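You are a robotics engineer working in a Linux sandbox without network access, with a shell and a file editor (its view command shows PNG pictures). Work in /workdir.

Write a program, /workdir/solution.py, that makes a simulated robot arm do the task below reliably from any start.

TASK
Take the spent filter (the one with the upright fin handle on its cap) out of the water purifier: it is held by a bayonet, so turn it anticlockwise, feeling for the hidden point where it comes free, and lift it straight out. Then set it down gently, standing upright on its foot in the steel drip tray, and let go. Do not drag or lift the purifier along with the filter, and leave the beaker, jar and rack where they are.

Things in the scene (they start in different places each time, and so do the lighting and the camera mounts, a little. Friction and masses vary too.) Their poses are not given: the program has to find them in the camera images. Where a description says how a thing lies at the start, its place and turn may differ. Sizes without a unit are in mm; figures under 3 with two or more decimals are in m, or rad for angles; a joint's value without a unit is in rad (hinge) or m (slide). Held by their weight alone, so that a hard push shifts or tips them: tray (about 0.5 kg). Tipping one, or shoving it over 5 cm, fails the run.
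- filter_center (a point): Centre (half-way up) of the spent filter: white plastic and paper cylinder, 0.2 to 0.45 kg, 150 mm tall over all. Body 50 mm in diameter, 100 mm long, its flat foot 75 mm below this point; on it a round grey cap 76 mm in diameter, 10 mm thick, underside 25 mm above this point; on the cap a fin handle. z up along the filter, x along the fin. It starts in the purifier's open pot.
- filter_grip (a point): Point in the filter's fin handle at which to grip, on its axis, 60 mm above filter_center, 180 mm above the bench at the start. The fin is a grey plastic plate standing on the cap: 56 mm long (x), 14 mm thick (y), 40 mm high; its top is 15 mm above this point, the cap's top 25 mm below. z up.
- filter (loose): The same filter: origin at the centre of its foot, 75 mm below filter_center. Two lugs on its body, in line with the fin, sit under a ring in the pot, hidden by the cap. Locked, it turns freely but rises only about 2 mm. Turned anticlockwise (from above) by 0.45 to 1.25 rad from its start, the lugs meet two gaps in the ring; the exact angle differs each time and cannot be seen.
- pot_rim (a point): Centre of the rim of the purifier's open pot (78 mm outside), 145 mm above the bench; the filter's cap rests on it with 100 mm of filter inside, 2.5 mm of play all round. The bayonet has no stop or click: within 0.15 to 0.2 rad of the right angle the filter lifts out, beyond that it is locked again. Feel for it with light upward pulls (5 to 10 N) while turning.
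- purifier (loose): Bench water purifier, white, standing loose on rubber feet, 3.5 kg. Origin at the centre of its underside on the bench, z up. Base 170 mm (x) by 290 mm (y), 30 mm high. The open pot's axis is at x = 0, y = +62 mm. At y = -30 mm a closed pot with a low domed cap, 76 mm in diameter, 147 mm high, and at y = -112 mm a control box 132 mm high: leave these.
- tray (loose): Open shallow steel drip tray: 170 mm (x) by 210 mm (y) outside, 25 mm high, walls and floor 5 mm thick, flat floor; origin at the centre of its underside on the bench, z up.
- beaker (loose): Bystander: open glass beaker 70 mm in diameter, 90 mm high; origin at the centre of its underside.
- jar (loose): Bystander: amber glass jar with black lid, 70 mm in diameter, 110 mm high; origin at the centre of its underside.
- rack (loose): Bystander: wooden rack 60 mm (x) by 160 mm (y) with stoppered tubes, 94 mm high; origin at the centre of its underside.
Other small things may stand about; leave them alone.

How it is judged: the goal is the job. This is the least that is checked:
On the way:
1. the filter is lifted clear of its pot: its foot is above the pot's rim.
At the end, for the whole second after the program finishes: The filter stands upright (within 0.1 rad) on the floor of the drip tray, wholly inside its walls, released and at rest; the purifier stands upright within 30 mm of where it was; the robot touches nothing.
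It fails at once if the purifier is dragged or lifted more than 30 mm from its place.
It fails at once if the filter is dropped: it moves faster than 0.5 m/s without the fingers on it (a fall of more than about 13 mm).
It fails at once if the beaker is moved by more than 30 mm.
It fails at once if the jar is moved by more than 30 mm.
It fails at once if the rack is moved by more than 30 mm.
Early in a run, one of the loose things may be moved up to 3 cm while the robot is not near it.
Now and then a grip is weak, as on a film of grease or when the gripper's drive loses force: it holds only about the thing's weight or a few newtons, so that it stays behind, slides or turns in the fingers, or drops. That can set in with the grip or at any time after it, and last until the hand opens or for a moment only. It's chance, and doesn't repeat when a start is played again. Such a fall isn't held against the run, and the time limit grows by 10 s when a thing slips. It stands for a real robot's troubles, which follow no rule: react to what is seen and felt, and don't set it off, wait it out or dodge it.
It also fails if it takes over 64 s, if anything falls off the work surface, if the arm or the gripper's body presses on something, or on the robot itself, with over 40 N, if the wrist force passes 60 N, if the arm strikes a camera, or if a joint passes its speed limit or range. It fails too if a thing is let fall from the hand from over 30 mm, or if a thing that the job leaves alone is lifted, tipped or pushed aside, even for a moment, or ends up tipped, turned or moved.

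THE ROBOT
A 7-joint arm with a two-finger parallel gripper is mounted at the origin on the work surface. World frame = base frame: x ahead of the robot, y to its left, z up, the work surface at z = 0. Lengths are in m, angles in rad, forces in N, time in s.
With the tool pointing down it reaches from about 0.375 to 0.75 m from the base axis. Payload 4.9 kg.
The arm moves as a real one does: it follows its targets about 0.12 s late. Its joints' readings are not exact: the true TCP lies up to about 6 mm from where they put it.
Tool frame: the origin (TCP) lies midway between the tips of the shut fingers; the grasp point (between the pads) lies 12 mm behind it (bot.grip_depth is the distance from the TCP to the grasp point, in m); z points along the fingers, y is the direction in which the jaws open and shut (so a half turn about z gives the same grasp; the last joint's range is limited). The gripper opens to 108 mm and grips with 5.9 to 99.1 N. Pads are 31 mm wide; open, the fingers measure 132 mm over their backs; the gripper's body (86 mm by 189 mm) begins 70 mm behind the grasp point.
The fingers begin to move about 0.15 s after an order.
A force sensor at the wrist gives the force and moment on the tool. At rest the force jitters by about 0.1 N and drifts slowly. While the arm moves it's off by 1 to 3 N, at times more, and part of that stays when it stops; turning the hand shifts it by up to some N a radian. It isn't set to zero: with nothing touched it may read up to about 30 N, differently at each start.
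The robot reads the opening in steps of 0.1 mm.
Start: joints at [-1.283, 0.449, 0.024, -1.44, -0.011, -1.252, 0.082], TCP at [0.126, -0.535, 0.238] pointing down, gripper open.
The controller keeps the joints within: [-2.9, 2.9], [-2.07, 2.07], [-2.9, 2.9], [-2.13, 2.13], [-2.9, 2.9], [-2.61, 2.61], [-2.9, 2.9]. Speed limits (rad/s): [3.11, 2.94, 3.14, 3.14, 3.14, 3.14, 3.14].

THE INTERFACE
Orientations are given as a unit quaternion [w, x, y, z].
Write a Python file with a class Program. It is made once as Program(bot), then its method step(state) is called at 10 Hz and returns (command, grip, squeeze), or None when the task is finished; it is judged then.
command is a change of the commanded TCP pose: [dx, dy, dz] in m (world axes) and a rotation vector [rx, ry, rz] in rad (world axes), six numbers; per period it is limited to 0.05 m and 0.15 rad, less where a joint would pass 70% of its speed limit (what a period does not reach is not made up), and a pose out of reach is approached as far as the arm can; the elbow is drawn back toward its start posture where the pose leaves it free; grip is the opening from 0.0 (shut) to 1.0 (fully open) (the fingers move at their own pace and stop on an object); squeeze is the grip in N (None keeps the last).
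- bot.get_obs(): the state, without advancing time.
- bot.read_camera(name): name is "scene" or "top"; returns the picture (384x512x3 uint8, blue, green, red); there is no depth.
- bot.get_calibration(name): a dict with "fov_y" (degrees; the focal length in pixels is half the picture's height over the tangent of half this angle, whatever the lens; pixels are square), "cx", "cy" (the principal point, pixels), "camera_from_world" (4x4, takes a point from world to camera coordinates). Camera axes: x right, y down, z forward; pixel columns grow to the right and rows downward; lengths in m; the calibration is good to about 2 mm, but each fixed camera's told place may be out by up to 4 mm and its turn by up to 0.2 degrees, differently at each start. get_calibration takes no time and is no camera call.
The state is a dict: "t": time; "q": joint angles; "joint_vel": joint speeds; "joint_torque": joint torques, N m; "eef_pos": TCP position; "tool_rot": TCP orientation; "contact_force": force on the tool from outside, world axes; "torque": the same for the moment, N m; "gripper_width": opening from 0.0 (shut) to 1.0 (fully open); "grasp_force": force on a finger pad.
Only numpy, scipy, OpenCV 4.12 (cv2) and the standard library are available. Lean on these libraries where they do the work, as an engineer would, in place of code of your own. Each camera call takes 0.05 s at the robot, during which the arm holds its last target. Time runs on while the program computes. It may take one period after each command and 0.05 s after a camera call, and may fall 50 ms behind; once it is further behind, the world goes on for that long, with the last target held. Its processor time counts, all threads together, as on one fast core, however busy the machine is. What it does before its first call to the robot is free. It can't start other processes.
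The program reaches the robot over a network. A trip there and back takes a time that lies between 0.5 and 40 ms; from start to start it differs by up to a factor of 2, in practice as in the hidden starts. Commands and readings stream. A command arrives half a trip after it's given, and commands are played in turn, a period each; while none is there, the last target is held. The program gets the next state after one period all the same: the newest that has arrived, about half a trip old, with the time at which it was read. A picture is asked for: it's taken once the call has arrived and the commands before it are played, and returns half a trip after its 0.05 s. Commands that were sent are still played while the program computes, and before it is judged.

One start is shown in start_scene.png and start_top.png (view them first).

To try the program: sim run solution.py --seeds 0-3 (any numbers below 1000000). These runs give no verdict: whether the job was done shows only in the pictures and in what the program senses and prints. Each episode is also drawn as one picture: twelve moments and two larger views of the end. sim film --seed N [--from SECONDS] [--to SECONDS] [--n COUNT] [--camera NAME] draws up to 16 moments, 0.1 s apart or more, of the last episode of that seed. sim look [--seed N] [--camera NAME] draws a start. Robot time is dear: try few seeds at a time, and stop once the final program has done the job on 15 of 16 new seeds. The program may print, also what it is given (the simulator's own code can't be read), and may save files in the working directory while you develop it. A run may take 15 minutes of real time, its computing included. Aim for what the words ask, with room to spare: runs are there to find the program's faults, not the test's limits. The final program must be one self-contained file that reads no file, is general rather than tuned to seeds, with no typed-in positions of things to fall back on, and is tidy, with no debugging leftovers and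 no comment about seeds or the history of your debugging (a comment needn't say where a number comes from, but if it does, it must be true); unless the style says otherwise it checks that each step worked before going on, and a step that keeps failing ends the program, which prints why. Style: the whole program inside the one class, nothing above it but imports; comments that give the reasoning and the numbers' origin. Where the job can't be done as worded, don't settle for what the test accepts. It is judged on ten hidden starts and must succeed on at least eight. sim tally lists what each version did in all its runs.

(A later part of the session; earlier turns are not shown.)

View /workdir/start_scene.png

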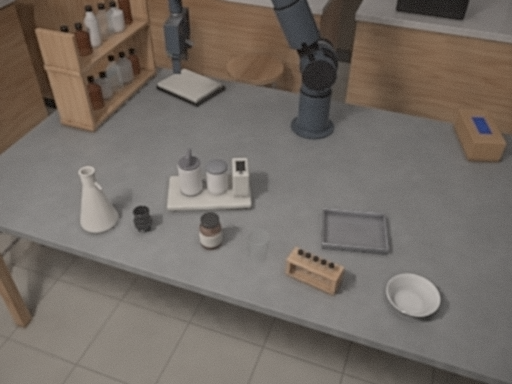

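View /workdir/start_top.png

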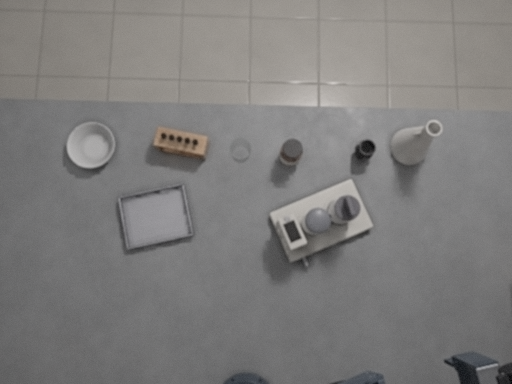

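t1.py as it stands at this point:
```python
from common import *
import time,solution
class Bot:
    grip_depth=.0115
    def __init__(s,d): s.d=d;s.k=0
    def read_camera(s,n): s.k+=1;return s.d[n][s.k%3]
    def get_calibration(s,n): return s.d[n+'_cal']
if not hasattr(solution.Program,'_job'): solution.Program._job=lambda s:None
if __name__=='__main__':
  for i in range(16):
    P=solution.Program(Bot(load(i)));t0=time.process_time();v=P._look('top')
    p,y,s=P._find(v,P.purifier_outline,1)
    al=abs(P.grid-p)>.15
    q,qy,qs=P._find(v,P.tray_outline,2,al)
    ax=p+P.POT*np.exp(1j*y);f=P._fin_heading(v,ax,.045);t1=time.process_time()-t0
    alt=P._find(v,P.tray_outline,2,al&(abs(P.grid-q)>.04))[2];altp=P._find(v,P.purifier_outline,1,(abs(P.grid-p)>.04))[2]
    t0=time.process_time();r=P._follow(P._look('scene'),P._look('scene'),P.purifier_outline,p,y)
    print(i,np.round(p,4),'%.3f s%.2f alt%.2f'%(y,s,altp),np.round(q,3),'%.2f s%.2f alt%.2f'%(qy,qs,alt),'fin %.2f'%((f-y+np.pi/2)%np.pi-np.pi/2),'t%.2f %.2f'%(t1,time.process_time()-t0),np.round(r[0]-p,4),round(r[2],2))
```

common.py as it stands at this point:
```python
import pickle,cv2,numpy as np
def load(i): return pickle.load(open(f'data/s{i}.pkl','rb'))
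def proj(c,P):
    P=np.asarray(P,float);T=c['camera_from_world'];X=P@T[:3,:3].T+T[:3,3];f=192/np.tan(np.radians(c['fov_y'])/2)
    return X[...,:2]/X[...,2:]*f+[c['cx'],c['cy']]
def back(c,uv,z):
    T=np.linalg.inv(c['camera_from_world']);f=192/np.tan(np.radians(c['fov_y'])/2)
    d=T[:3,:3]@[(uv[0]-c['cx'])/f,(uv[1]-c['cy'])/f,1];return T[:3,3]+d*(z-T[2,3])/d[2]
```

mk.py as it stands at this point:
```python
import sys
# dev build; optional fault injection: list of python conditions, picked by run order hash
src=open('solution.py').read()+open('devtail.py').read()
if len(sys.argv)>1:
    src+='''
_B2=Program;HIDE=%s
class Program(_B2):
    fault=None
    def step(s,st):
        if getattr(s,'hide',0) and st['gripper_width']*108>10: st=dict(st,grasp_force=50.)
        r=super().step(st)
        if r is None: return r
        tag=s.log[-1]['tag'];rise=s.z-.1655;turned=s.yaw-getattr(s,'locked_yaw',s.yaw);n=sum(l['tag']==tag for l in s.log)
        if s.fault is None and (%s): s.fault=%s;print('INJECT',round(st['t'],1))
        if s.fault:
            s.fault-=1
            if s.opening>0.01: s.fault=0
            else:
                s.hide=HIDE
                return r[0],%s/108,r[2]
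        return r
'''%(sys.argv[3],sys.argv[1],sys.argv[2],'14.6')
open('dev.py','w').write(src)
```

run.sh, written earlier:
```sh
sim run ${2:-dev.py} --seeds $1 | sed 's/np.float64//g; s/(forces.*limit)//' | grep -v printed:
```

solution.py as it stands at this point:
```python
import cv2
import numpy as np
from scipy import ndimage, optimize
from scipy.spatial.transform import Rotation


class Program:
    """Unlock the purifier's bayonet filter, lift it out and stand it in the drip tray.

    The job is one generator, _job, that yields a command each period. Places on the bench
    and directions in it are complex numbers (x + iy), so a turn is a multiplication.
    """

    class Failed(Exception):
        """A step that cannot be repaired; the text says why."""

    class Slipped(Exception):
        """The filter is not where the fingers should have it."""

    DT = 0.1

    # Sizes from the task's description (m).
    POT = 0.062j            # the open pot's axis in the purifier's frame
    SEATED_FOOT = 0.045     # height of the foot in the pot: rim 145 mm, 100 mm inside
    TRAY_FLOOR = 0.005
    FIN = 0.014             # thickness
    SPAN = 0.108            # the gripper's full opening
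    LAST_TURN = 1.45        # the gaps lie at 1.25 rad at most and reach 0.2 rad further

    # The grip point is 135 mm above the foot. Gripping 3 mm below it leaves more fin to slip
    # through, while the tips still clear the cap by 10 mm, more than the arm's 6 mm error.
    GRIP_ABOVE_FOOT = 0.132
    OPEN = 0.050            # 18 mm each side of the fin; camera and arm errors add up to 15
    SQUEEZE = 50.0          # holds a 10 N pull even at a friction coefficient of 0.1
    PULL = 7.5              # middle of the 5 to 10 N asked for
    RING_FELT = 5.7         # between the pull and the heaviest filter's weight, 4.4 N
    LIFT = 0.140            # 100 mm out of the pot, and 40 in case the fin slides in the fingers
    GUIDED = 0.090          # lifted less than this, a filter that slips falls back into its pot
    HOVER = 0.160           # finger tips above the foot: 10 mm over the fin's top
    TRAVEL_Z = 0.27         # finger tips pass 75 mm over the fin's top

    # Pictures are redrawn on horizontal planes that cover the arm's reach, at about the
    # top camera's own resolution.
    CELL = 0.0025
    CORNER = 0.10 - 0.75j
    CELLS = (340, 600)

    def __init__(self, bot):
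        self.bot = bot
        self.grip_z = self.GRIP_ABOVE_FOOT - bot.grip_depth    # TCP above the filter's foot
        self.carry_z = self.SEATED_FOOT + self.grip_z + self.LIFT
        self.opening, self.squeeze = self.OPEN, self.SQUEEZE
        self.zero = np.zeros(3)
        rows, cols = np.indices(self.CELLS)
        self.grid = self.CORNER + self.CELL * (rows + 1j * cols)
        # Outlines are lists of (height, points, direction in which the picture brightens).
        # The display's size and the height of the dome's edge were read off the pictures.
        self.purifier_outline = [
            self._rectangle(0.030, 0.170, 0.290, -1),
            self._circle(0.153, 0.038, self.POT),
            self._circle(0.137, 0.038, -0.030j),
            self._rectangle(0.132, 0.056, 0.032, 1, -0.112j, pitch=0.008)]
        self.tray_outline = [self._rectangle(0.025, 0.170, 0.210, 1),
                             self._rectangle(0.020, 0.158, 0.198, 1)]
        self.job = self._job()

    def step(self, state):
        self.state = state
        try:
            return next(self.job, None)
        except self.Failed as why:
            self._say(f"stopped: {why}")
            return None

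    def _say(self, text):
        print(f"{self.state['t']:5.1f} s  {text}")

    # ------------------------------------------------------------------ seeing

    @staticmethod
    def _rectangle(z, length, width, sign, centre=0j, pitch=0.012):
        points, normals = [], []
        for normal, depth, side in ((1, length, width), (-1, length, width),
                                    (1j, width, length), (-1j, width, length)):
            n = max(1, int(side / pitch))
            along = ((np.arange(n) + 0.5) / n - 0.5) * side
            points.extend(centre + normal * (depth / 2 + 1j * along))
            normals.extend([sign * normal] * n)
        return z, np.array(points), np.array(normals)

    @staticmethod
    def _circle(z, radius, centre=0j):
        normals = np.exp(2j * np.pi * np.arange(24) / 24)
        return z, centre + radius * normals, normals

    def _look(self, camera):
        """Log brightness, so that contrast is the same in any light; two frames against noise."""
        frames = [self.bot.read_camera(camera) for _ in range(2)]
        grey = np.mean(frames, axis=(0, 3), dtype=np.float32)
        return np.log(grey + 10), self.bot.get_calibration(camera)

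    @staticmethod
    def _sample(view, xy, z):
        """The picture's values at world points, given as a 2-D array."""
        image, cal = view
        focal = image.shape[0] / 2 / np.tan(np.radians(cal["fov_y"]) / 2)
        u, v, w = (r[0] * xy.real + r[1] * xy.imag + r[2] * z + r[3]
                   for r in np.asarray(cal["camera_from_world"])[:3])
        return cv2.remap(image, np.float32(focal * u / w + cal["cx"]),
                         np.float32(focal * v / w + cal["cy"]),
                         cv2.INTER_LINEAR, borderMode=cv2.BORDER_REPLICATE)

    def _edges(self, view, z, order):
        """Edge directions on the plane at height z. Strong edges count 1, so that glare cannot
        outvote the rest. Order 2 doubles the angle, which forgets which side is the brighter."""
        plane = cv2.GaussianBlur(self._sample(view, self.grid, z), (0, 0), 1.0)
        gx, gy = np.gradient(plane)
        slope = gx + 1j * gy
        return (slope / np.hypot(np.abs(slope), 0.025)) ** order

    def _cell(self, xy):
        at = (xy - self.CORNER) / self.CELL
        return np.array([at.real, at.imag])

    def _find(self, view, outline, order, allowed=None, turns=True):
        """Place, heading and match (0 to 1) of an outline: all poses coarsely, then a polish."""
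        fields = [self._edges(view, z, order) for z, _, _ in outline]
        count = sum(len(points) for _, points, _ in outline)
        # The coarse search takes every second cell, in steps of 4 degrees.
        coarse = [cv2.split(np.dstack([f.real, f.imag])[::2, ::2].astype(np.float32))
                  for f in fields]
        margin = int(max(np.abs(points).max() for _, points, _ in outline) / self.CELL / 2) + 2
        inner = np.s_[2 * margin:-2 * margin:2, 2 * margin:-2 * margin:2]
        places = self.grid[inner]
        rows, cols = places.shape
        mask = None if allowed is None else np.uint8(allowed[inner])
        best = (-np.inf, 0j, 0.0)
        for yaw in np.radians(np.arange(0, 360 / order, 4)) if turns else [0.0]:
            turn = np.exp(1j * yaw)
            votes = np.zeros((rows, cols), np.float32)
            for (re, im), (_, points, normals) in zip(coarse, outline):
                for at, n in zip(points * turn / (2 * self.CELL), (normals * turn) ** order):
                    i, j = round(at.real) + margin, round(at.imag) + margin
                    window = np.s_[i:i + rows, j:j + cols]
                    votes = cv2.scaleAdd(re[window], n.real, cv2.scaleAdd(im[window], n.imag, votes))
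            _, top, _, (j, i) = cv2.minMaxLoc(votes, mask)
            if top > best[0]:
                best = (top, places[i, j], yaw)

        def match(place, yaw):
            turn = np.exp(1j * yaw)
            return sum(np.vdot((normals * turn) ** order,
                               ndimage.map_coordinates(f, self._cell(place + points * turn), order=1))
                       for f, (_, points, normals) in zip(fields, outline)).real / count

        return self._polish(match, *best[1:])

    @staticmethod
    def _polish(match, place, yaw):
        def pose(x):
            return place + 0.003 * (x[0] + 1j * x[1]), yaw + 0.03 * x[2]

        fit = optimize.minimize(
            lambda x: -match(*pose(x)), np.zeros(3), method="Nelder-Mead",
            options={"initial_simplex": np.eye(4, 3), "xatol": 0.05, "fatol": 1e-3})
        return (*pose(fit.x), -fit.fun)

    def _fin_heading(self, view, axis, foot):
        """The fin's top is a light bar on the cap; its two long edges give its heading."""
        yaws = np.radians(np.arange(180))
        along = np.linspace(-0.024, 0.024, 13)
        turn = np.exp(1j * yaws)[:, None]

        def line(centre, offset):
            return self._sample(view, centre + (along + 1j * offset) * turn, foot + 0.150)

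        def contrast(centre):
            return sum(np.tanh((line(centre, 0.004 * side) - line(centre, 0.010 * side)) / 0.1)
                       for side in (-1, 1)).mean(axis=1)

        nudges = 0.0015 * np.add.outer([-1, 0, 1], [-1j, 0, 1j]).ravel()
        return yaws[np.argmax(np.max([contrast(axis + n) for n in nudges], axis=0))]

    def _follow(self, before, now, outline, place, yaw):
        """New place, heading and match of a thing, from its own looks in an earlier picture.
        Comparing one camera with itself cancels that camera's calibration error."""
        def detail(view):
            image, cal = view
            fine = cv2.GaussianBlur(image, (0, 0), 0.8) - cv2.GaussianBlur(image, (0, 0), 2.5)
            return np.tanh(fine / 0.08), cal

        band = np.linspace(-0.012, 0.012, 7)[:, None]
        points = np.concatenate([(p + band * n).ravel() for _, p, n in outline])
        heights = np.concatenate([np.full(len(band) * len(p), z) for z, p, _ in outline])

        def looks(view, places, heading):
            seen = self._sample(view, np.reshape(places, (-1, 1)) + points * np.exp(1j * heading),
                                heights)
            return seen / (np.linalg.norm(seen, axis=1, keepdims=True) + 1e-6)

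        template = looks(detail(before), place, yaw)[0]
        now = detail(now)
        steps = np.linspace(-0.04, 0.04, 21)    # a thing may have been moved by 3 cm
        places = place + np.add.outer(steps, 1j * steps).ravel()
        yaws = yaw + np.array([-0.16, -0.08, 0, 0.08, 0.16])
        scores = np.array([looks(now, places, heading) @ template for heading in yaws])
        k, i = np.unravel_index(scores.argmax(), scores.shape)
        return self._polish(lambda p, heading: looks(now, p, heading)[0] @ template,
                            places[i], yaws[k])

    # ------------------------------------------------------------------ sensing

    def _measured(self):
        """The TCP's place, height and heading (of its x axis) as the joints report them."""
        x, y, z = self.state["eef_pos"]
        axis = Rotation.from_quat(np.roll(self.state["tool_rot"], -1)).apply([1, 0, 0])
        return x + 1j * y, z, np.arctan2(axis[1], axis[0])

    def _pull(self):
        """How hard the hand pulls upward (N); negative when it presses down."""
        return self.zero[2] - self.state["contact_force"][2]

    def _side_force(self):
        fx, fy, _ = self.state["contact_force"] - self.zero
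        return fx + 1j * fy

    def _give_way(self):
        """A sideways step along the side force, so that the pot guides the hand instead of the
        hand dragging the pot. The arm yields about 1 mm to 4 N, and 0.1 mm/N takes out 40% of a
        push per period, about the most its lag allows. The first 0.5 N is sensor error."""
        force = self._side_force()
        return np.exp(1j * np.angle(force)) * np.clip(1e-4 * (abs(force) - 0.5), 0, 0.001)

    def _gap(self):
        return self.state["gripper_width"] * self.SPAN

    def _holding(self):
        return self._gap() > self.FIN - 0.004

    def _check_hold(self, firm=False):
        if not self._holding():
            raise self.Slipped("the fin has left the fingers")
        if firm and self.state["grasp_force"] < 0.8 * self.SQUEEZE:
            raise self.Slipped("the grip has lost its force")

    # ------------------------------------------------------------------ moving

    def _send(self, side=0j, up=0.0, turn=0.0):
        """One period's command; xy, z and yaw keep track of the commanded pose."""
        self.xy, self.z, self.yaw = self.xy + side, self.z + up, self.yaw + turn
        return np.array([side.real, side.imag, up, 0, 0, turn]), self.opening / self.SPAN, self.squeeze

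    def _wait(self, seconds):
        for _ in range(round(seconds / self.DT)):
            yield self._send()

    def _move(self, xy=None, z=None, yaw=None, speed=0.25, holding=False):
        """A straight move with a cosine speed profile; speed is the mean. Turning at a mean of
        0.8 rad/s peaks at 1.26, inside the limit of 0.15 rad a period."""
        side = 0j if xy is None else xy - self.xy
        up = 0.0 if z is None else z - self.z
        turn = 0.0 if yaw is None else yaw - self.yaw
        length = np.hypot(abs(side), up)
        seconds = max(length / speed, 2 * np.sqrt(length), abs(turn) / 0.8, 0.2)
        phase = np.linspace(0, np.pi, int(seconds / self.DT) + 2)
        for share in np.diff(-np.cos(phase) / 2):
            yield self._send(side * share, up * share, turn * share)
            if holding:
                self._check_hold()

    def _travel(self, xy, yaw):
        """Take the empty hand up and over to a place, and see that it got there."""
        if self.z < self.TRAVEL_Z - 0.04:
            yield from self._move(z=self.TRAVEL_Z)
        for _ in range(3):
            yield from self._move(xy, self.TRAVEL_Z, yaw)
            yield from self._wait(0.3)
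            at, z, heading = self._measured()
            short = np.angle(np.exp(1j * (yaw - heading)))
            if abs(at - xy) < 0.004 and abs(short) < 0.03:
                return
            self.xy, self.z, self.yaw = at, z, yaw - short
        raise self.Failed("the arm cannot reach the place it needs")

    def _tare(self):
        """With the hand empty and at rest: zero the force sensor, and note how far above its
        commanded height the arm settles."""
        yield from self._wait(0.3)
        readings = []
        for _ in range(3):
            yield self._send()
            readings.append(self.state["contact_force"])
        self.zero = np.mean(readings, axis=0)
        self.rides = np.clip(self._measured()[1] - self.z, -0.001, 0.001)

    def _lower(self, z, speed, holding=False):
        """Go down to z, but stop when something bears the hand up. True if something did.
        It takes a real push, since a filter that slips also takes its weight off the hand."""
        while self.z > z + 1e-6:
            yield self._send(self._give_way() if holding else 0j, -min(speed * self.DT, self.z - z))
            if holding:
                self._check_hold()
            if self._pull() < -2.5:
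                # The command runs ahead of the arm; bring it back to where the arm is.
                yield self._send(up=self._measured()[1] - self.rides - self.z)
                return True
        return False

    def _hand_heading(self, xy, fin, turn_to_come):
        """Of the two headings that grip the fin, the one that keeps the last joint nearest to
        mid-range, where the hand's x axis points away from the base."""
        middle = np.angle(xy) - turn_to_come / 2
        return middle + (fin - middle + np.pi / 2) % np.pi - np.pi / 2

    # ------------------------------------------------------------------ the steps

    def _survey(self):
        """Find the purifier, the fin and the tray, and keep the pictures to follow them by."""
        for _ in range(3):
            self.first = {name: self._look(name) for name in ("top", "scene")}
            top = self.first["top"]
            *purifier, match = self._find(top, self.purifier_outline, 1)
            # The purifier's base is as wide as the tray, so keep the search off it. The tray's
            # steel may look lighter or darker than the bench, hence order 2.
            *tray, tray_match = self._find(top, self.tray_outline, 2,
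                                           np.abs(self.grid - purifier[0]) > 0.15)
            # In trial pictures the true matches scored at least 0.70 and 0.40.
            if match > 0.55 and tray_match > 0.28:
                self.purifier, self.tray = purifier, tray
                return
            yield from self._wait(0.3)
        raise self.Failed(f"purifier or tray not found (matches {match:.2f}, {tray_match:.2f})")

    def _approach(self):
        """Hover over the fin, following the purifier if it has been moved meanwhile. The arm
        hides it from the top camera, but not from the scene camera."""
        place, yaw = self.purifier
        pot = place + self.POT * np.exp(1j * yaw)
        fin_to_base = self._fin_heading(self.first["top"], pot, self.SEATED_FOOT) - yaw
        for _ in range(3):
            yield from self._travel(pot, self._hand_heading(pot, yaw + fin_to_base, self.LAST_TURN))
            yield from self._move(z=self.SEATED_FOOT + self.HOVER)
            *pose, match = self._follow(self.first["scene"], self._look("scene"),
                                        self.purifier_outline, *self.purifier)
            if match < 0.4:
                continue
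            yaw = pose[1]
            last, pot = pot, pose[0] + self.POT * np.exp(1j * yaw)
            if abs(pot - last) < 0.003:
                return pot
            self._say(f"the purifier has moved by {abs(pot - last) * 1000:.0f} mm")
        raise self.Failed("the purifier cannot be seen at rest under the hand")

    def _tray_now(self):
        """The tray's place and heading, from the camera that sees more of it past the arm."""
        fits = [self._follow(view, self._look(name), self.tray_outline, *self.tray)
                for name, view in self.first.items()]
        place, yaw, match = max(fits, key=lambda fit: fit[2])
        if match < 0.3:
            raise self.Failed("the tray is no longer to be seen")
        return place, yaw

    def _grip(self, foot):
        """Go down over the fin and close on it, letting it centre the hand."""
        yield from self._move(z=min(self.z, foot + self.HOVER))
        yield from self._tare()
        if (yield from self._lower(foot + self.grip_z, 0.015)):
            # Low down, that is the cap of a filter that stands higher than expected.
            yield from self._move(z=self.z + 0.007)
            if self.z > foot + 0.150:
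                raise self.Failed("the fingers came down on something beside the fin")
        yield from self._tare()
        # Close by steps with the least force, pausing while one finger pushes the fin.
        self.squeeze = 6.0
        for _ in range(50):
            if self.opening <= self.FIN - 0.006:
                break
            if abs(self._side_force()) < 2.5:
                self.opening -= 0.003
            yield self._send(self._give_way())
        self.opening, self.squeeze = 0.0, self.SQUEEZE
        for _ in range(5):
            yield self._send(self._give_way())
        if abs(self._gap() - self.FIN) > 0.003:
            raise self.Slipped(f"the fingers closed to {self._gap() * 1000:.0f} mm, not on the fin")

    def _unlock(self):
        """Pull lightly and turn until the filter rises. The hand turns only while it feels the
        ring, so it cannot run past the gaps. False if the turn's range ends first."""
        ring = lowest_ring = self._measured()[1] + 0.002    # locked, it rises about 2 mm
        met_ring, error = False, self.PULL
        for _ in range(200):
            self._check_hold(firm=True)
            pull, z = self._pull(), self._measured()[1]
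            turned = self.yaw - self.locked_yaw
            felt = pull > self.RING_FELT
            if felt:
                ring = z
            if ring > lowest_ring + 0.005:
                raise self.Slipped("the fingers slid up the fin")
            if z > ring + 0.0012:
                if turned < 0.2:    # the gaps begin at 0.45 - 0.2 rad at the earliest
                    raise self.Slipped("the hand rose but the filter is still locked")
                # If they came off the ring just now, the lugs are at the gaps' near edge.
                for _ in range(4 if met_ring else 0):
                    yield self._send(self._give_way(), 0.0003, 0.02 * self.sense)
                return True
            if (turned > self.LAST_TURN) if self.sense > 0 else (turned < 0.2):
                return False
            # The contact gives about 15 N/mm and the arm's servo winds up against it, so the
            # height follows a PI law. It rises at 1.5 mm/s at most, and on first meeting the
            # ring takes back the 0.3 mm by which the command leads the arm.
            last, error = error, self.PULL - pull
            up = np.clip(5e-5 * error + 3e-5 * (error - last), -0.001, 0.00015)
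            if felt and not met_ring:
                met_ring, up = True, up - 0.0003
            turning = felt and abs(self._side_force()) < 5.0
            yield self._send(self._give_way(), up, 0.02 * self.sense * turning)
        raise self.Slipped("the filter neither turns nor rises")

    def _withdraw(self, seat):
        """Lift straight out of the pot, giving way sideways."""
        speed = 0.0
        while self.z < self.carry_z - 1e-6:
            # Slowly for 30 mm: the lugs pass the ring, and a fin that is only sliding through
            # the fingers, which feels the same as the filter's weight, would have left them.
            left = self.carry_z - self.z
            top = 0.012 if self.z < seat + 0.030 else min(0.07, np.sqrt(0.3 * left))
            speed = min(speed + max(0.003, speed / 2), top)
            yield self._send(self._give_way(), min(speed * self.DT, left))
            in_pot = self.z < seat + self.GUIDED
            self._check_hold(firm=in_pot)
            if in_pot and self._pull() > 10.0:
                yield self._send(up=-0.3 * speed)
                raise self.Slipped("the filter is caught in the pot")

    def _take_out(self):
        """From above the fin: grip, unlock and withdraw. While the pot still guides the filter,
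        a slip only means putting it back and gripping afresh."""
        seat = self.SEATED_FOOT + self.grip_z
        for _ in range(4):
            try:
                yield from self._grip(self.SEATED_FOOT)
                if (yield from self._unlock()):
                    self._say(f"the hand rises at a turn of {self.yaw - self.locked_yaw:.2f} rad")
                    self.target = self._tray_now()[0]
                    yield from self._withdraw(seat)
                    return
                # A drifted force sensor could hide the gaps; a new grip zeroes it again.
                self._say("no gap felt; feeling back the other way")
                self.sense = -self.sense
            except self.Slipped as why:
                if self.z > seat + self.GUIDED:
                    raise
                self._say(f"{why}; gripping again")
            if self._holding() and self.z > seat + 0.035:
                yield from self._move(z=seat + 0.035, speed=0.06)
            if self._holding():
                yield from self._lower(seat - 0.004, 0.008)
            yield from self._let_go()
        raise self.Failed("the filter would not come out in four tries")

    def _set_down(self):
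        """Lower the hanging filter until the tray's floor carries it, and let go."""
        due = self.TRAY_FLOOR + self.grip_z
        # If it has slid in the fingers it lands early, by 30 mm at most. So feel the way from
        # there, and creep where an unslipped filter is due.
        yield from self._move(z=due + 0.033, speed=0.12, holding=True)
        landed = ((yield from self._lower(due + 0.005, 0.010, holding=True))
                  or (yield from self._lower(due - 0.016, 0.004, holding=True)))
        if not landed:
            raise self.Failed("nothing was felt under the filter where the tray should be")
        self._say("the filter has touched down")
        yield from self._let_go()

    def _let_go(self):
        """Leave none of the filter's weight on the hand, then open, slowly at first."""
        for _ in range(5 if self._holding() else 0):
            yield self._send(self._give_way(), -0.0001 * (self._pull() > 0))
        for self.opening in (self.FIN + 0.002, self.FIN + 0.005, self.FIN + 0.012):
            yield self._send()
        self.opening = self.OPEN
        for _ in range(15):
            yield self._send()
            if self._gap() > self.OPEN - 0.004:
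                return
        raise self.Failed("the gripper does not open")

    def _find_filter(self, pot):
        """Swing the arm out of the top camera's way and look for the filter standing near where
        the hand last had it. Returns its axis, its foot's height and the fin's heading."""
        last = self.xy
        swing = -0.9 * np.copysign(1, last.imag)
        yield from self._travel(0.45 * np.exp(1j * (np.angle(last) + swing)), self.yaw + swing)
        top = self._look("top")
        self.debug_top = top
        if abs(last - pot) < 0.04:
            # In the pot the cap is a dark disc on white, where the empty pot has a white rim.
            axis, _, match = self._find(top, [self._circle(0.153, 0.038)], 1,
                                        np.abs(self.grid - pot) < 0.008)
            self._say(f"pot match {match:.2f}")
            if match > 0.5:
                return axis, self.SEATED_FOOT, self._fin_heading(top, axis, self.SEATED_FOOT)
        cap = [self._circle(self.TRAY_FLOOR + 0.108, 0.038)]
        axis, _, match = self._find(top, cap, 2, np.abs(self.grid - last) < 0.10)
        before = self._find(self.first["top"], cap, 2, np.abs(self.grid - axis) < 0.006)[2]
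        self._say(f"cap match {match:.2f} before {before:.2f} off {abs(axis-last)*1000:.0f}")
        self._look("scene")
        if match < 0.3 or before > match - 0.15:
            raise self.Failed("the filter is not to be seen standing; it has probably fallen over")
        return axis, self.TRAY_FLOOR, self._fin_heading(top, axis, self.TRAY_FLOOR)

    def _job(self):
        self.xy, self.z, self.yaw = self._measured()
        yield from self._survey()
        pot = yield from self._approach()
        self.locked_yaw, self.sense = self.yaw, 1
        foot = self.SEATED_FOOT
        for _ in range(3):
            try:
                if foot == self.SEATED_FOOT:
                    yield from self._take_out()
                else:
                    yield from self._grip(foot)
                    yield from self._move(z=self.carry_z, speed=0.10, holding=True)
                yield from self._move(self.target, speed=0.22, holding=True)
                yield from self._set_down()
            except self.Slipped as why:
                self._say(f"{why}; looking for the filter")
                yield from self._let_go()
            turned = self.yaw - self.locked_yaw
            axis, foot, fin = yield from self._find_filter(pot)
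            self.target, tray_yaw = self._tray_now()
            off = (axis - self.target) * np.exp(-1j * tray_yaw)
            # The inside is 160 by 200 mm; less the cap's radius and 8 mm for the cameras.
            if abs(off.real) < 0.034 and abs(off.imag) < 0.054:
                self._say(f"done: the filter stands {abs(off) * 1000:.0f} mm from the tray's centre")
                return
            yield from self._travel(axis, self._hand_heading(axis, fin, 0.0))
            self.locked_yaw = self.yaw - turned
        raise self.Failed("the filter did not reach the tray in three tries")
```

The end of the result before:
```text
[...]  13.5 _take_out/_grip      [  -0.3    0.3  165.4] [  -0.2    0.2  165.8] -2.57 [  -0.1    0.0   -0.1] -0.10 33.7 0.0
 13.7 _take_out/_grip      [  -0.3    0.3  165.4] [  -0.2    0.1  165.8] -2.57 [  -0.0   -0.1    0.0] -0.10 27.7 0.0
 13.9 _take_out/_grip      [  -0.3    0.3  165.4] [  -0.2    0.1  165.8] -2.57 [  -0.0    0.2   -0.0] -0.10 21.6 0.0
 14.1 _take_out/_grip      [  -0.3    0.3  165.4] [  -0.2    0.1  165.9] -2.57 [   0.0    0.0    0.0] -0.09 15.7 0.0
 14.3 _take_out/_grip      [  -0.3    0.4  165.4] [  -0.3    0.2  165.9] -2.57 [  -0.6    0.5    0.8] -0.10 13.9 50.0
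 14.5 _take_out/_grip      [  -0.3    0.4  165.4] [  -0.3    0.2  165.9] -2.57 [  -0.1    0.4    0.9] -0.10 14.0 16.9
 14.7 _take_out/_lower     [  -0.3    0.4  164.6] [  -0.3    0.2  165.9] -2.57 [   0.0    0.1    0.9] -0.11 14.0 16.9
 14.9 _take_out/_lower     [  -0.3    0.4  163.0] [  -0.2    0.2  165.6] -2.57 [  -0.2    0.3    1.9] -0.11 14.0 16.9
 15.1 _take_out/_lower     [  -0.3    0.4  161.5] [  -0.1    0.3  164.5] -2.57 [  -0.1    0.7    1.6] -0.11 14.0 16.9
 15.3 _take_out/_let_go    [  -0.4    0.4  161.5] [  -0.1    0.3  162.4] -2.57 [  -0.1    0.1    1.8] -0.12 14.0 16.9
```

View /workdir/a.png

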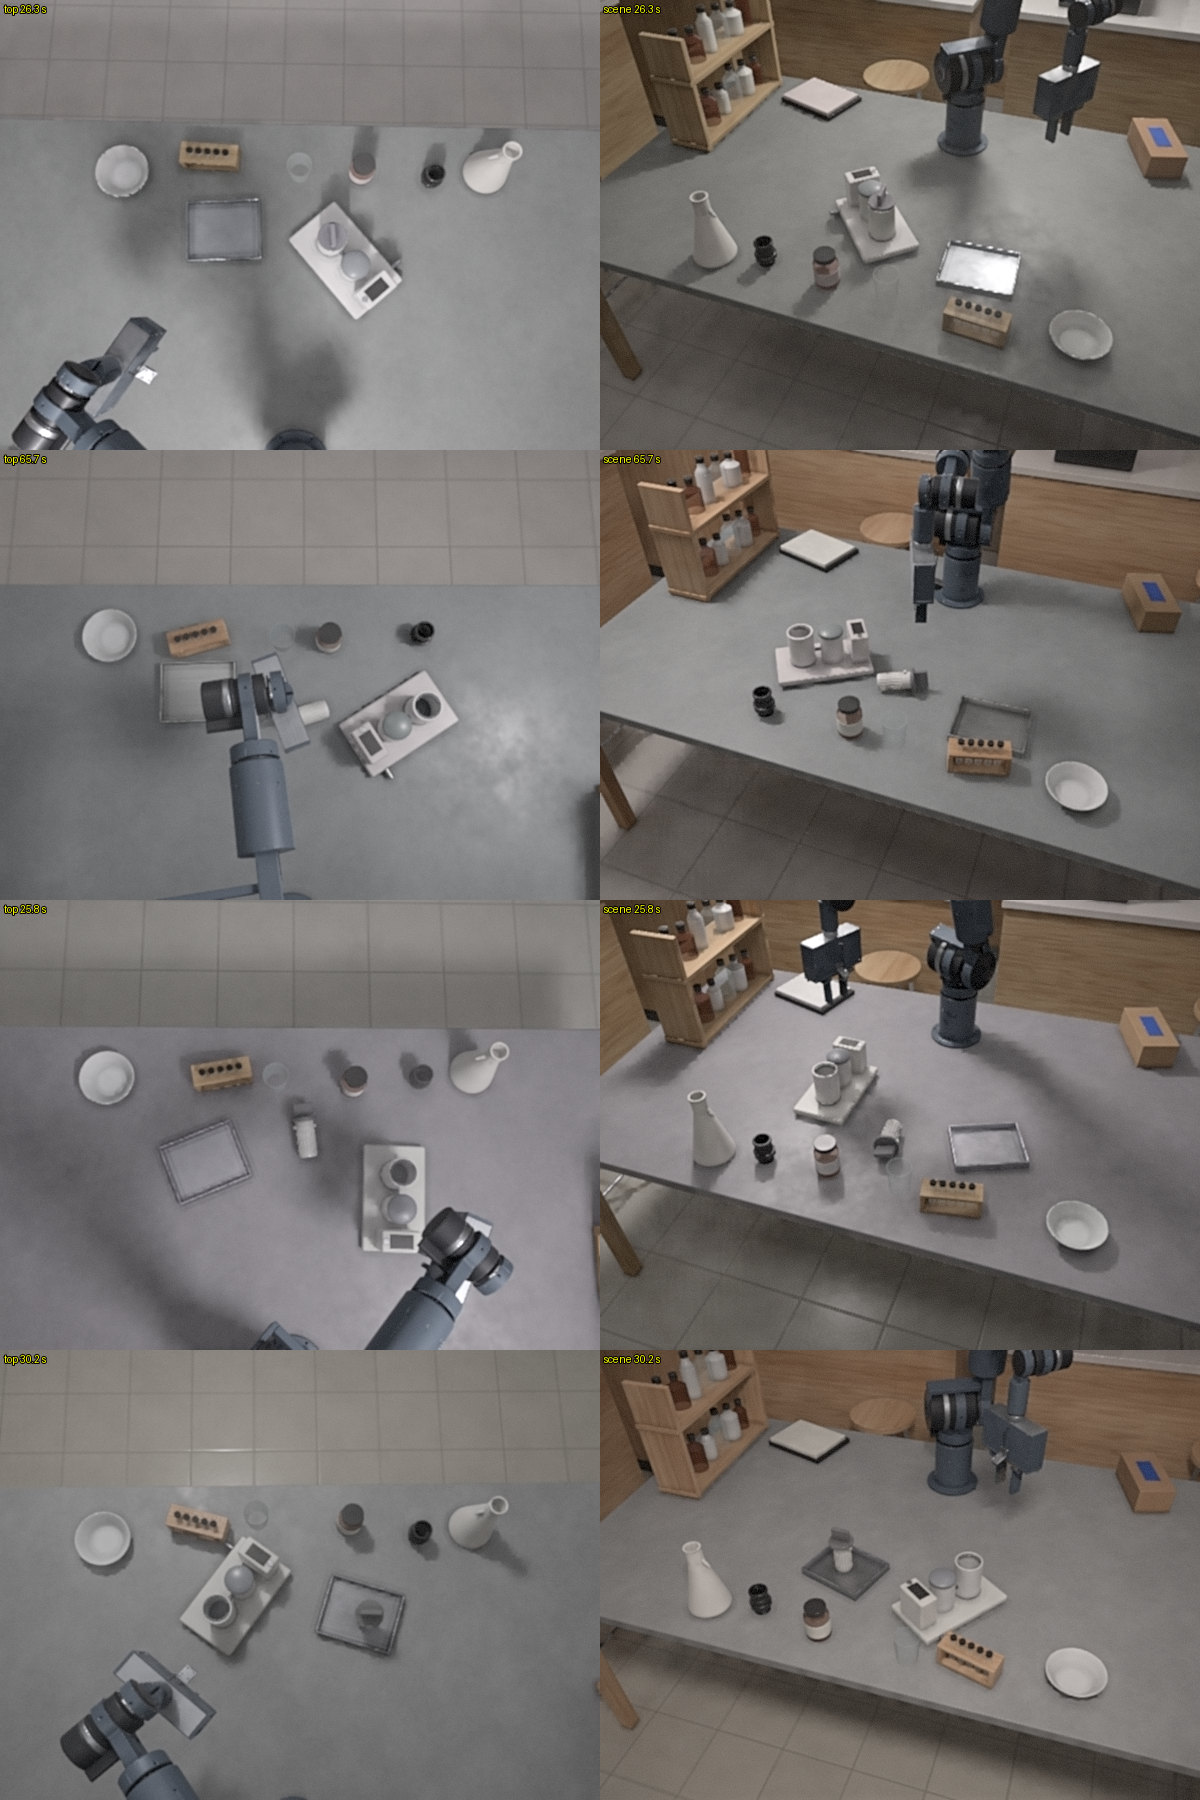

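```bash
cd /workdir; cat > t2.py <<'E'
import pickle,glob,numpy as np,solution,t1
P=solution.Program(t1.Bot(None))
for f in sorted(glob.glob('logs/r*.pkl')):
    L,pics=pickle.load(open(f,'rb'))
    if not pics: continue
    k=[i for i,l in enumerate(L) if '_travel' in l['tag'] and '_let_go' in L[i-1]['tag']][-1];last=L[k]['cmd'][0]+1j*L[k]['cmd'][1]
    top=[p for p in pics if p[1]=='top'][-1][2];sc=[p for p in pics if p[1]=='scene'][-1][2]
    cap=[P._circle(.113,.038)]
    a,_,m=P._find(top,cap,2,abs(P.grid-last)<.1,False)
    b,_,m2=P._find(sc,cap,2,abs(P.grid-a)<.015,False)
    print(f,'%.2f %.2f'%(m,m2),np.round(b-a,3))
E
python3 t2.py
```

```text
logs/r14467.pkl 0.64 0.18 (0.014+0.011j)
logs/r14902.pkl 0.30 0.01 (-0.004+0.012j)
logs/r15691.pkl 0.66 0.54 (0.001+0j)
logs/r27984.pkl 0.56 0.56 (0.02+0.006j)
logs/r48171.pkl 0.83 0.58 (0.004+0.001j)
logs/r67697.pkl 0.38 0.15 (0.008+0.003j)
logs/r73454.pkl 0.72 0.40 (0.008-0.002j)
logs/r78034.pkl 0.77 0.56 (-0.009-0.001j)
logs/r84311.pkl 0.69 0.51 (0.008-0.007j)
logs/r8810.pkl 0.85 0.58 (-0.001-0.001j)
```

```bash
cd /workdir; cat > t3.py <<'E'
import pickle,glob,numpy as np,solution,t1
P=solution.Program(t1.Bot(None))
for f in sorted(glob.glob('logs/r*.pkl')):
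    L,pics=pickle.load(open(f,'rb'))
    if not pics: continue
    first=pics[0][2];p,y,_=P._find(first,P.purifier_outline,1);pot=p+P.POT*np.exp(1j*y)
    top=[p for p in pics if p[1]=='top'][-1][2]
    print(f,[round(P._find(v,[P._circle(.153,.038)],1,abs(P.grid-pot)<.008,False)[2],2) for v in(first,top)],[round(P._find(v,[P._circle(.145,.028)],1,abs(P.grid-pot)<.008,False)[2],2) for v in(first,top)])
E
python3 t3.py
```

```text
logs/r14467.pkl [np.float64(0.82), np.float64(0.74)] [np.float64(0.58), np.float64(0.58)]
logs/r14902.pkl [np.float64(0.88), np.float64(0.66)] [np.float64(0.51), np.float64(0.95)]
logs/r15691.pkl [np.float64(0.69), np.float64(0.63)] [np.float64(0.61), np.float64(0.97)]
logs/r27984.pkl [np.float64(0.87), np.float64(0.62)] [np.float64(0.66), np.float64(0.98)]
logs/r48171.pkl [np.float64(0.92), np.float64(0.57)] [np.float64(0.62), np.float64(0.95)]
logs/r67697.pkl [np.float64(0.88), np.float64(0.46)] [np.float64(0.75), np.float64(0.98)]
logs/r73454.pkl [np.float64(0.82), np.float64(0.65)] [np.float64(0.78), np.float64(0.97)]
logs/r78034.pkl [np.float64(0.91), np.float64(0.52)] [np.float64(0.58), np.float64(0.99)]
logs/r84311.pkl [np.float64(0.9), np.float64(0.5)] [np.float64(0.81), np.float64(0.89)]
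logs/r8810.pkl [np.float64(0.95), np.float64(0.67)] [np.float64(0.79), np.float64(0.98)]
```

```bash
cd /workdir; sed -i '$d' t3.py; cat >> t3.py <<'E'
    ring=np.exp(2j*np.pi*np.arange(24)/24)
    def g(v):
        a=P._sample(v,pot+np.outer([.034,.018],ring),.149);return round(float(np.median(a[0])-np.median(a[1])),2)
    print(f,g(first),g(top))
E
python3 t3.py; python3 - <<'E'
import t1,solution,numpy as np
from common import *
o=[]
for i in range(16):
    P=solution.Program(t1.Bot(load(i)));v=P._look('top');p,y,_=P._find(v,P.purifier_outline,1);pot=p+P.POT*np.exp(1j*y)
    a=P._sample(v,pot+np.outer([.034,.018],np.exp(2j*np.pi*np.arange(24)/24)),.149);o.append(np.median(a[0])-np.median(a[1]))
print(np.round(o,2))
E
```

```text
logs/r14467.pkl 0.1 0.07
logs/r14902.pkl 0.03 0.65
logs/r15691.pkl 0.06 0.6
logs/r27984.pkl 0.11 0.98
logs/r48171.pkl 0.04 0.66
logs/r67697.pkl 0.39 0.98
logs/r73454.pkl 0.34 0.97
logs/r78034.pkl 0.07 0.72
logs/r84311.pkl 0.34 0.48
logs/r8810.pkl 0.41 0.86
[0.07 0.02 0.02 0.06 0.06 0.09 0.03 0.03 0.07 0.06 0.06 0.06 0.38 0.05
 0.34 0.03]
```

```bash
cd /workdir; sed -i '$d' t3.py; cat >> t3.py <<'E'
    r=lambda v,R:P._sample(v,pot+np.outer([R],ring),.149)
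    print(f,[round(float(np.median(r(top,R)-r(first,R))),2) for R in(.031,.033,.035,.018,.06)])
E
python3 t3.py
```

```text
logs/r14467.pkl [0.05, 0.06, 0.05, 0.09, 0.04]
logs/r14902.pkl [0.13, 0.28, 0.33, -0.23, 0.11]
logs/r15691.pkl [-0.01, 0.18, 0.26, -0.27, 0.01]
logs/r27984.pkl [0.07, 0.23, 0.34, -0.58, 0.04]
logs/r48171.pkl [0.14, 0.26, 0.29, -0.4, 0.02]
logs/r67697.pkl [0.11, 0.27, 0.34, -0.34, 0.02]
logs/r73454.pkl [0.03, 0.18, 0.27, -0.27, 0.03]
logs/r78034.pkl [0.15, 0.29, 0.36, -0.32, 0.02]
logs/r84311.pkl [0.14, 0.32, 0.37, -0.05, 0.05]
logs/r8810.pkl [0.12, 0.3, 0.34, -0.2, 0.03]
```

```bash
cd /workdir; python3 - <<'E'
s=open('solution.py').read()
def rep(a,b):
    global s
    assert s.count(a)==1,a
    s=s.replace(a,b)
rep("were read off the pictures","are estimated from pictures")
rep('''        self.zero = np.zeros(3)
''','''        self.zero, self.rides = np.zeros(3), 0.0    # set by _tare
''')
rep('''        self.job = self._job()
''','''        self.cap_outline = [self._circle(self.TRAY_FLOOR + 0.108, 0.038)]   # filter set down
        self.job = self._job()
''')
rep('''        """Place, heading and match (0 to 1) of an outline: all poses coarsely, then a polish."""''','''        """Place, heading and match (up to 1) of an outline: all poses coarsely, then a polish.
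        allowed masks the grid's places; a round outline needs no turns."""''')
rep('''        best = (-np.inf, 0j, 0.0)
        for yaw in np.radians(np.arange(0, 360 / order, 4)) if turns else [0.0]:''','''        best = (-np.inf, 0j, 0.0)
        for yaw in np.radians(np.arange(0, 360 / order if turns else 1, 4)):''')
rep('''    # ------------------------------------------------------------------ sensing
''','''    def _pot(self, place, yaw):
        return place + self.POT * np.exp(1j * yaw)

    def _pot_is_empty(self, top, pot):
        """Without the grey cap the pot's white rim shows, about 0.3 brighter in log units. The
        base around it takes out any change in the light."""
        circles = np.outer([0.035, 0.060], np.exp(2j * np.pi * np.arange(24) / 24))
        change = (self._sample(top, pot + circles, 0.149)
                  - self._sample(self.first["top"], self._pot(*self.purifier) + circles, 0.149))
        rim, base = np.median(change, axis=1)
        return rim - base > 0.13

    # ------------------------------------------------------------------ sensing
''')
a=s.index("    def _check_hold");b=s.index("    # ------------------------------------------------------------------ moving")
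s=s[:a]+'''    def _check_hold(self, can_put_back=False):
        """A sound grip reads its set force to a fraction of a newton. One that falls short is
        given up if the filter can be put back; in mid-air all that is left is to grip harder."""
        if not self._holding():
            raise self.Slipped("the fin has left the fingers")
        if self.state["grasp_force"] < 0.85 * self.SQUEEZE:
            if can_put_back:
                raise self.Slipped("the grip has lost its force")
            self.squeeze = self.FULL_SQUEEZE

'''+s[b:]
s=s.replace("firm=","can_put_back=")
rep('''    LAST_TURN =''','''    FULL_SQUEEZE = 99.0     # and its full force (N)
    LAST_TURN =''')
rep("    # Sizes from the task's description (m).","    # From the task's description (m, rad).")
rep('''    # ------------------------------------------------------------------ the steps
''','''    def _easy_heading(self, xy):
        """The present heading, or as near to it as leaves the last joint (range 2.9) at ease."""
        return np.clip(self.yaw, np.angle(xy) - 2.0, np.angle(xy) + 2.0)

    # ------------------------------------------------------------------ the steps
''')
rep('''        pot = place + self.POT * np.exp(1j * yaw)
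''','''        pot = self._pot(place, yaw)
''')
rep('''            yaw = pose[1]
            last, pot = pot, pose[0] + self.POT * np.exp(1j * yaw)
''','''            last, pot, yaw = pot, self._pot(*pose), pose[1]
''')
rep('''mm, not on the fin")
''','''mm, not on the fin")
        self._check_hold(can_put_back=True)
''')
rep('''            # Slowly for 30 mm: the lugs pass the ring, and a fin that is only sliding through
            # the fingers, which feels the same as the filter's weight, would have left them.
            left = self.carry_z - self.z
            top = 0.012 if self.z < seat + 0.030 else min(0.07, np.sqrt(0.3 * left))
''','''            # Creep while a lug could still catch the ring, and go slowly up to 30 mm: a fin that
            # only slides through the fingers feels like the filter's weight until it leaves them.
            risen, left = self.z - seat, self.carry_z - self.z
            top = 0.004 if risen < 0.008 else 0.012 if risen < 0.030 else 0.07
            top = min(top, np.sqrt(0.3 * left))
''')
rep("for _ in range(4):\n            try:","for _ in range(5):\n            try:");rep("in four tries","in five tries")
rep('''                yield self._send(up=-0.3 * speed)
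''','''                yield self._send(up=self._measured()[1] - self.rides - self.z)
''')
rep('''                for _ in range(4 if met_ring else 0):''','''                # Another 0.08 rad takes them toward the middle.
                for _ in range(4 if met_ring else 0):''')
a=s.index("    def _find_filter")
s=s[:a]+'''    def _find_filter(self, pot):
        """Swing the arm aside, out of both cameras' way, and look for the filter: in its pot, or
        standing near where the hand last had it. Returns its axis, foot height and fin heading."""
        last = self.xy
        aside = 0.5 * np.exp(1j * np.copysign(1.2, last.imag))
        yield from self._travel(aside, self._easy_heading(aside))
        top = self._look("top")

        def cap(view, near, radius):
            axis, _, match = self._find(view, self.cap_outline, 2,
                                        np.abs(self.grid - near) < radius, turns=False)
            return axis, match

        # A standing filter shows a round cap at the right height to both cameras, where none
        # was at the start; the jar's lid is much like it. In trial pictures standing filters
        # scored at least 0.56 (top) and 0.40 (scene), other things under 0.2 in the scene.
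        axis, match = cap(top, last, 0.10)
        if (match > max(0.35, cap(self.first["top"], axis, 0.006)[1] + 0.15)
                and cap(self._look("scene"), axis, 0.015)[1] > 0.25
                and abs(axis - pot) > 0.06):
            foot = self.TRAY_FLOOR
        elif not self._pot_is_empty(top, pot):
            axis, foot = pot, self.SEATED_FOOT
        else:
            raise self.Failed("the filter is not to be seen standing; it has probably fallen over")
        return axis, foot, self._fin_heading(top, axis, foot)

    def _job(self):
        self.xy, self.z, self.yaw = self._measured()
        yield from self._survey()
        pot = yield from self._approach()
        self.locked_yaw, self.sense = self.yaw, 1   # sense 1 is anticlockwise
        foot = self.SEATED_FOOT
        for tries_left in (2, 1, 0):
            try:
                if foot == self.SEATED_FOOT:
                    yield from self._take_out()
                else:
                    yield from self._grip(foot)
                    yield from self._move(z=self.carry_z, speed=0.10, holding=True)
                yield from self._move(self.target, yaw=self._easy_heading(self.target),
                                      speed=0.22, holding=True)
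                yield from self._set_down()
            except self.Slipped as why:
                self._say(f"{why}; looking for the filter")
                yield from self._let_go()
            axis, foot, fin = yield from self._find_filter(pot)
            self.target, tray_yaw = self._tray_now()
            off = (axis - self.target) * np.exp(-1j * tray_yaw)
            # Half the tray's inside, 80 by 100 mm, less the cap's radius and 8 mm for the cameras.
            if abs(off.real) < 0.034 and abs(off.imag) < 0.054:
                self._say(f"done: the filter stands {abs(off) * 1000:.0f} mm from the tray's centre")
                return
            if tries_left:
                yield from self._travel(axis, self._hand_heading(axis, fin, 0.0))
                # Back in its pot, the filter is turned as far as when it came out.
                self.locked_yaw = self.yaw - self.free_turn
        raise self.Failed("the filter did not reach the tray in three tries")
'''
rep('''                    self._say(f"the hand rises at a turn of {self.yaw - self.locked_yaw:.2f} rad")
''','''                    self.free_turn = self.yaw - self.locked_yaw
                    self._say(f"the hand rises at a turn of {self.free_turn:.2f} rad")
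''')
open('solution.py','w').write(s)
E
python3 -m pyflakes solution.py; awk 'length>101' solution.py
python3 mk.py "'_withdraw' in tag and rise>.135" 3 False; sh run.sh 18
python3 mk.py "tag=='_job/_move' and n>9" 3 False; sh run.sh 19
# first set-down deliberately beside the tray, to exercise the pick-up of a standing filter
python3 mk.py; cat >> dev.py <<'E'
_B3=Program
class Program(_B3):
    once=True
    def _tray_now(s):
        p,y=super()._tray_now()
        if s.once: s.once=False; p=p-.15
        return p,y
E
sh run.sh 1
```

```text
                               ndimage.map_coordinates(f, self._cell(place + points * turn), order=1))
        return np.array([side.real, side.imag, up, 0, 0, turn]), self.opening / self.SPAN, self.squeeze
seed 18: ran (56.73 s, 0.88 s of it while the program computed)
  peaks : {'wrist_N': 8.24, 'joint_speed': 0.28}
    logs/r14467.pkl
     17.7 s  the hand rises at a turn of 0.84 rad
    INJECT 22.3
     22.9 s  the fin has left the fingers; looking for the filter
     38.2 s  the hand rises at a turn of 0.84 rad
     50.8 s  the filter has touched down
     55.2 s  stopped: the filter is not to be seen standing; it has probably fallen over
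seed 18 drawn, picture: /workdir/pics/film_47_18.png
1 run
seed 19: ran (35.83 s, 0.48 s of it while the program computed)
  peaks : {'wrist_N': 8.97, 'joint_speed': 0.5}
    logs/r67697.pkl
     11.3 s  the grip has lost its force; gripping again
     23.4 s  the hand rises at a turn of 0.86 rad
    INJECT 30.3
     30.9 s  the fin has left the fingers; looking for the filter
     34.4 s  stopped: the filter is not to be seen standing; it has probably fallen over
seed 19 drawn, picture: /workdir/pics/film_48_19.png
1 run
seed 1: ran (59.51 s, 0.72 s of it while the program computed)
  peaks : {'wrist_N': 8.05, 'joint_speed': 0.49}
    logs/r44412.pkl
     17.3 s  the hand rises at a turn of 0.94 rad
     31.8 s  the filter has touched down
     53.8 s  the filter has touched down
     58.1 s  stopped: the filter is not to be seen standing; it has probably fallen over
seed 1 drawn, picture: /workdir/pics/film_49_1.png
1 run
```

```bash
cd /workdir; python3 - <<'E'
import cv2,numpy as np
cv2.imwrite('a.png',np.vstack([cv2.imread(f'pics/{f}.png')[675:] for f in('film_47_18','film_49_1')]))
E
python3 t2.py
```

View /workdir/a.png

```text
logs/r14467.pkl 0.40 0.22 (-0.001-0.008j)
logs/r14902.pkl 0.30 0.01 (-0.004+0.012j)
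logs/r15691.pkl 0.66 0.54 (0.001+0j)
logs/r27984.pkl 0.56 0.56 (0.02+0.006j)
logs/r44412.pkl 0.28 0.08 (-0.019+0.01j)
logs/r48171.pkl 0.83 0.58 (0.004+0.001j)
logs/r67697.pkl 0.34 0.01 (-0.005-0.002j)
logs/r73454.pkl 0.72 0.40 (0.008-0.002j)
logs/r78034.pkl 0.77 0.56 (-0.009-0.001j)
logs/r84311.pkl 0.69 0.51 (0.008-0.007j)
logs/r8810.pkl 0.85 0.58 (-0.001-0.001j)
```

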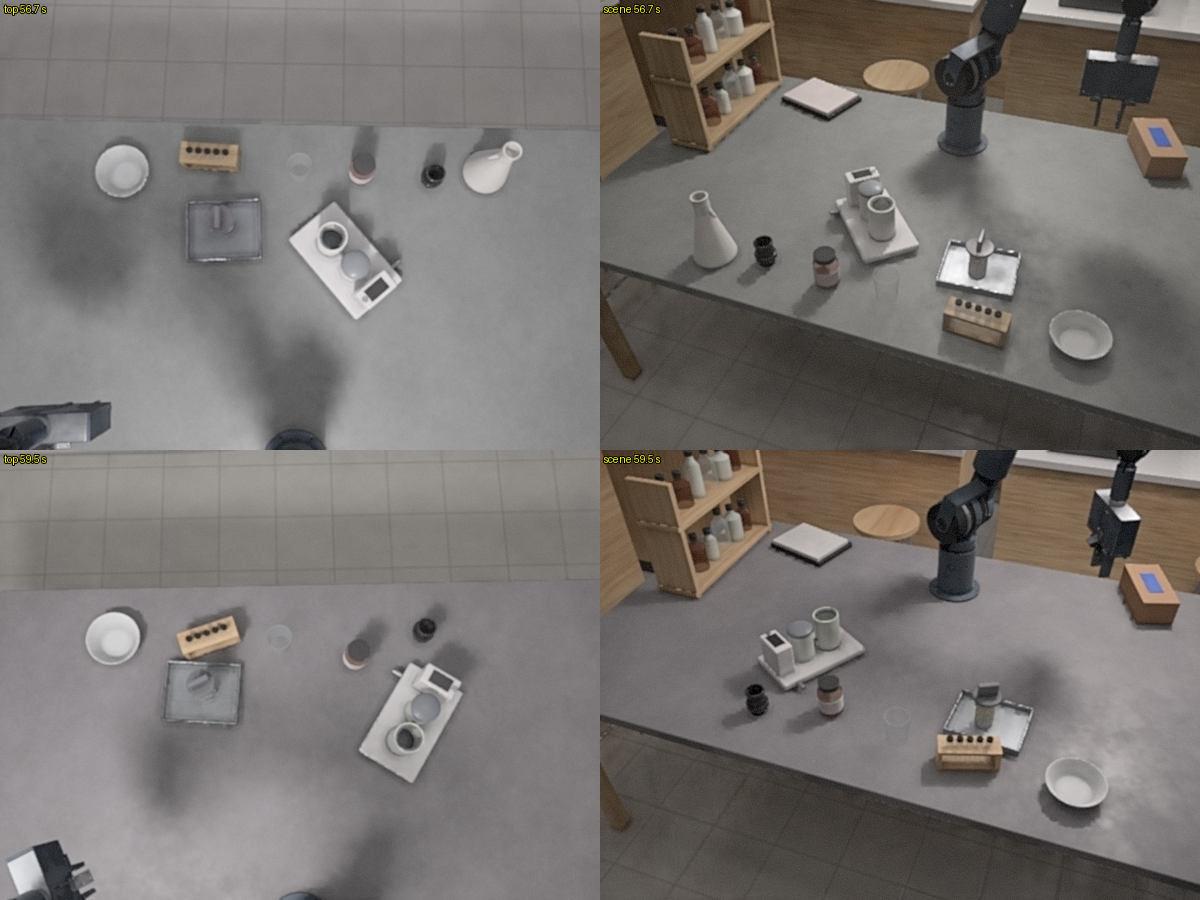

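```bash
cd /workdir; cat > t2.py <<'E'
import pickle,glob,numpy as np,solution,t1,cv2
class Q(solution.Program):
    def _edges(self, view, z, order):
        plane = cv2.GaussianBlur(self._sample(view, self.grid, z), (0, 0), 1.0)
        gx, gy = np.gradient(plane);slope = gx + 1j * gy
        return (slope / np.hypot(np.abs(slope), self.k)) ** order
P=Q(t1.Bot(None))
def sides(v,a):
    T=np.linalg.inv(v[1]['camera_from_world']);d=a-(T[0,3]+1j*T[1,3]);n=1j*d/abs(d)
    u=np.arange(-.06,.0601,.002);z=np.linspace(.02,.075,12)[:,None]
    im=P._sample(v,a+n*u+0*z,z);g=np.tanh((im[:,2:]-im[:,:-2])/.05);g=np.abs(g.mean(0));uu=u[1:-1]
    return max(min(g[abs(uu-o-.025)<.0031].max(),g[abs(uu-o+.025)<.0031].max()) for o in np.arange(-.01,.0101,.002))
for f in sorted(glob.glob('logs/r*.pkl')):
    L,pics=pickle.load(open(f,'rb'))
    if not pics: continue
    k=[i for i,l in enumerate(L) if '_travel' in l['tag'] and '_let_go' in L[i-1]['tag']][-1];last=L[k]['cmd'][0]+1j*L[k]['cmd'][1]
    top=[p for p in pics if p[1]=='top'][-1][2];sc=[p for p in pics if p[1]=='scene'][-1][2]
    cap=[P._circle(.113,.038)];o=''
    for tv,sv in((top,sc),(pics[0][2],pics[1][2])):
      for P.k in(.025,.006):
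        a,_,m=P._find(tv,cap,2,abs(P.grid-last)<.1,False)
        b,_,m2=P._find(sv,cap,2,abs(P.grid-a)<.015,False)
        o+=' | %.2f %.2f s%.2f d%3.0f'%(m,m2,sides(sv,a),abs(a-last)*1e3)
      o+='   ##'
    print(f[5:11],'%.1f'%([p for p in pics if p[1]=='scene'][-1][0]-L[-1]['t']),o)
E
python3 t2.py
```

```text
r14467 0.0  | 0.40 0.22 s0.30 d 37 | 0.48 0.62 s1.00 d  2   ## | 0.29 0.14 s0.39 d 63 | 0.38 0.29 s0.40 d 62   ##
r14902 0.0  | 0.30 0.01 s0.20 d 91 | 0.35 0.06 s0.08 d 21   ## | 0.22 0.01 s0.19 d 86 | 0.36 0.08 s0.24 d 85   ##
r15691 0.0  | 0.66 0.54 s1.00 d  9 | 0.85 0.73 s1.00 d 10   ## | 0.31 0.08 s0.15 d 88 | 0.39 0.18 s0.15 d 94   ##
r27984 0.0  | 0.56 0.56 s0.73 d  5 | 0.79 0.64 s0.70 d  6   ## | 0.24 0.16 s0.11 d 86 | 0.42 0.19 s0.16 d 66   ##
r44412 -22.5  | 0.28 0.08 s0.22 d 29 | 0.62 0.51 s0.19 d  2   ## | 0.30 0.01 s0.28 d 99 | 0.39 0.09 s0.15 d 54   ##
r48171 0.0  | 0.83 0.58 s0.54 d  2 | 0.87 0.70 s0.51 d  3   ## | 0.33 -0.00 s0.13 d 53 | 0.46 0.07 s0.16 d 60   ##
r67697 -11.0  | 0.34 0.01 s0.08 d 77 | 0.50 0.11 s0.07 d 76   ## | 0.13 0.09 s0.12 d 96 | 0.26 0.17 s0.09 d 92   ##
r73454 0.0  | 0.72 0.40 s0.97 d  5 | 0.85 0.66 s0.97 d  5   ## | 0.29 0.01 s0.18 d 68 | 0.38 0.23 s0.12 d 62   ##
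r78034 0.0  | 0.77 0.56 s0.71 d  7 | 0.82 0.73 s0.71 d  7   ## | 0.32 0.02 s0.28 d 69 | 0.41 0.18 s0.22 d 79   ##
r84311 0.0  | 0.69 0.51 s0.65 d  0 | 0.85 0.62 s0.64 d  1   ## | 0.24 0.01 s0.31 d 98 | 0.39 0.24 s0.26 d 90   ##
r8810. 0.0  | 0.85 0.58 s0.59 d  4 | 0.95 0.76 s0.58 d  4   ## | 0.35 0.03 s0.22 d 85 | 0.42 0.09 s0.23 d 83   ##
```

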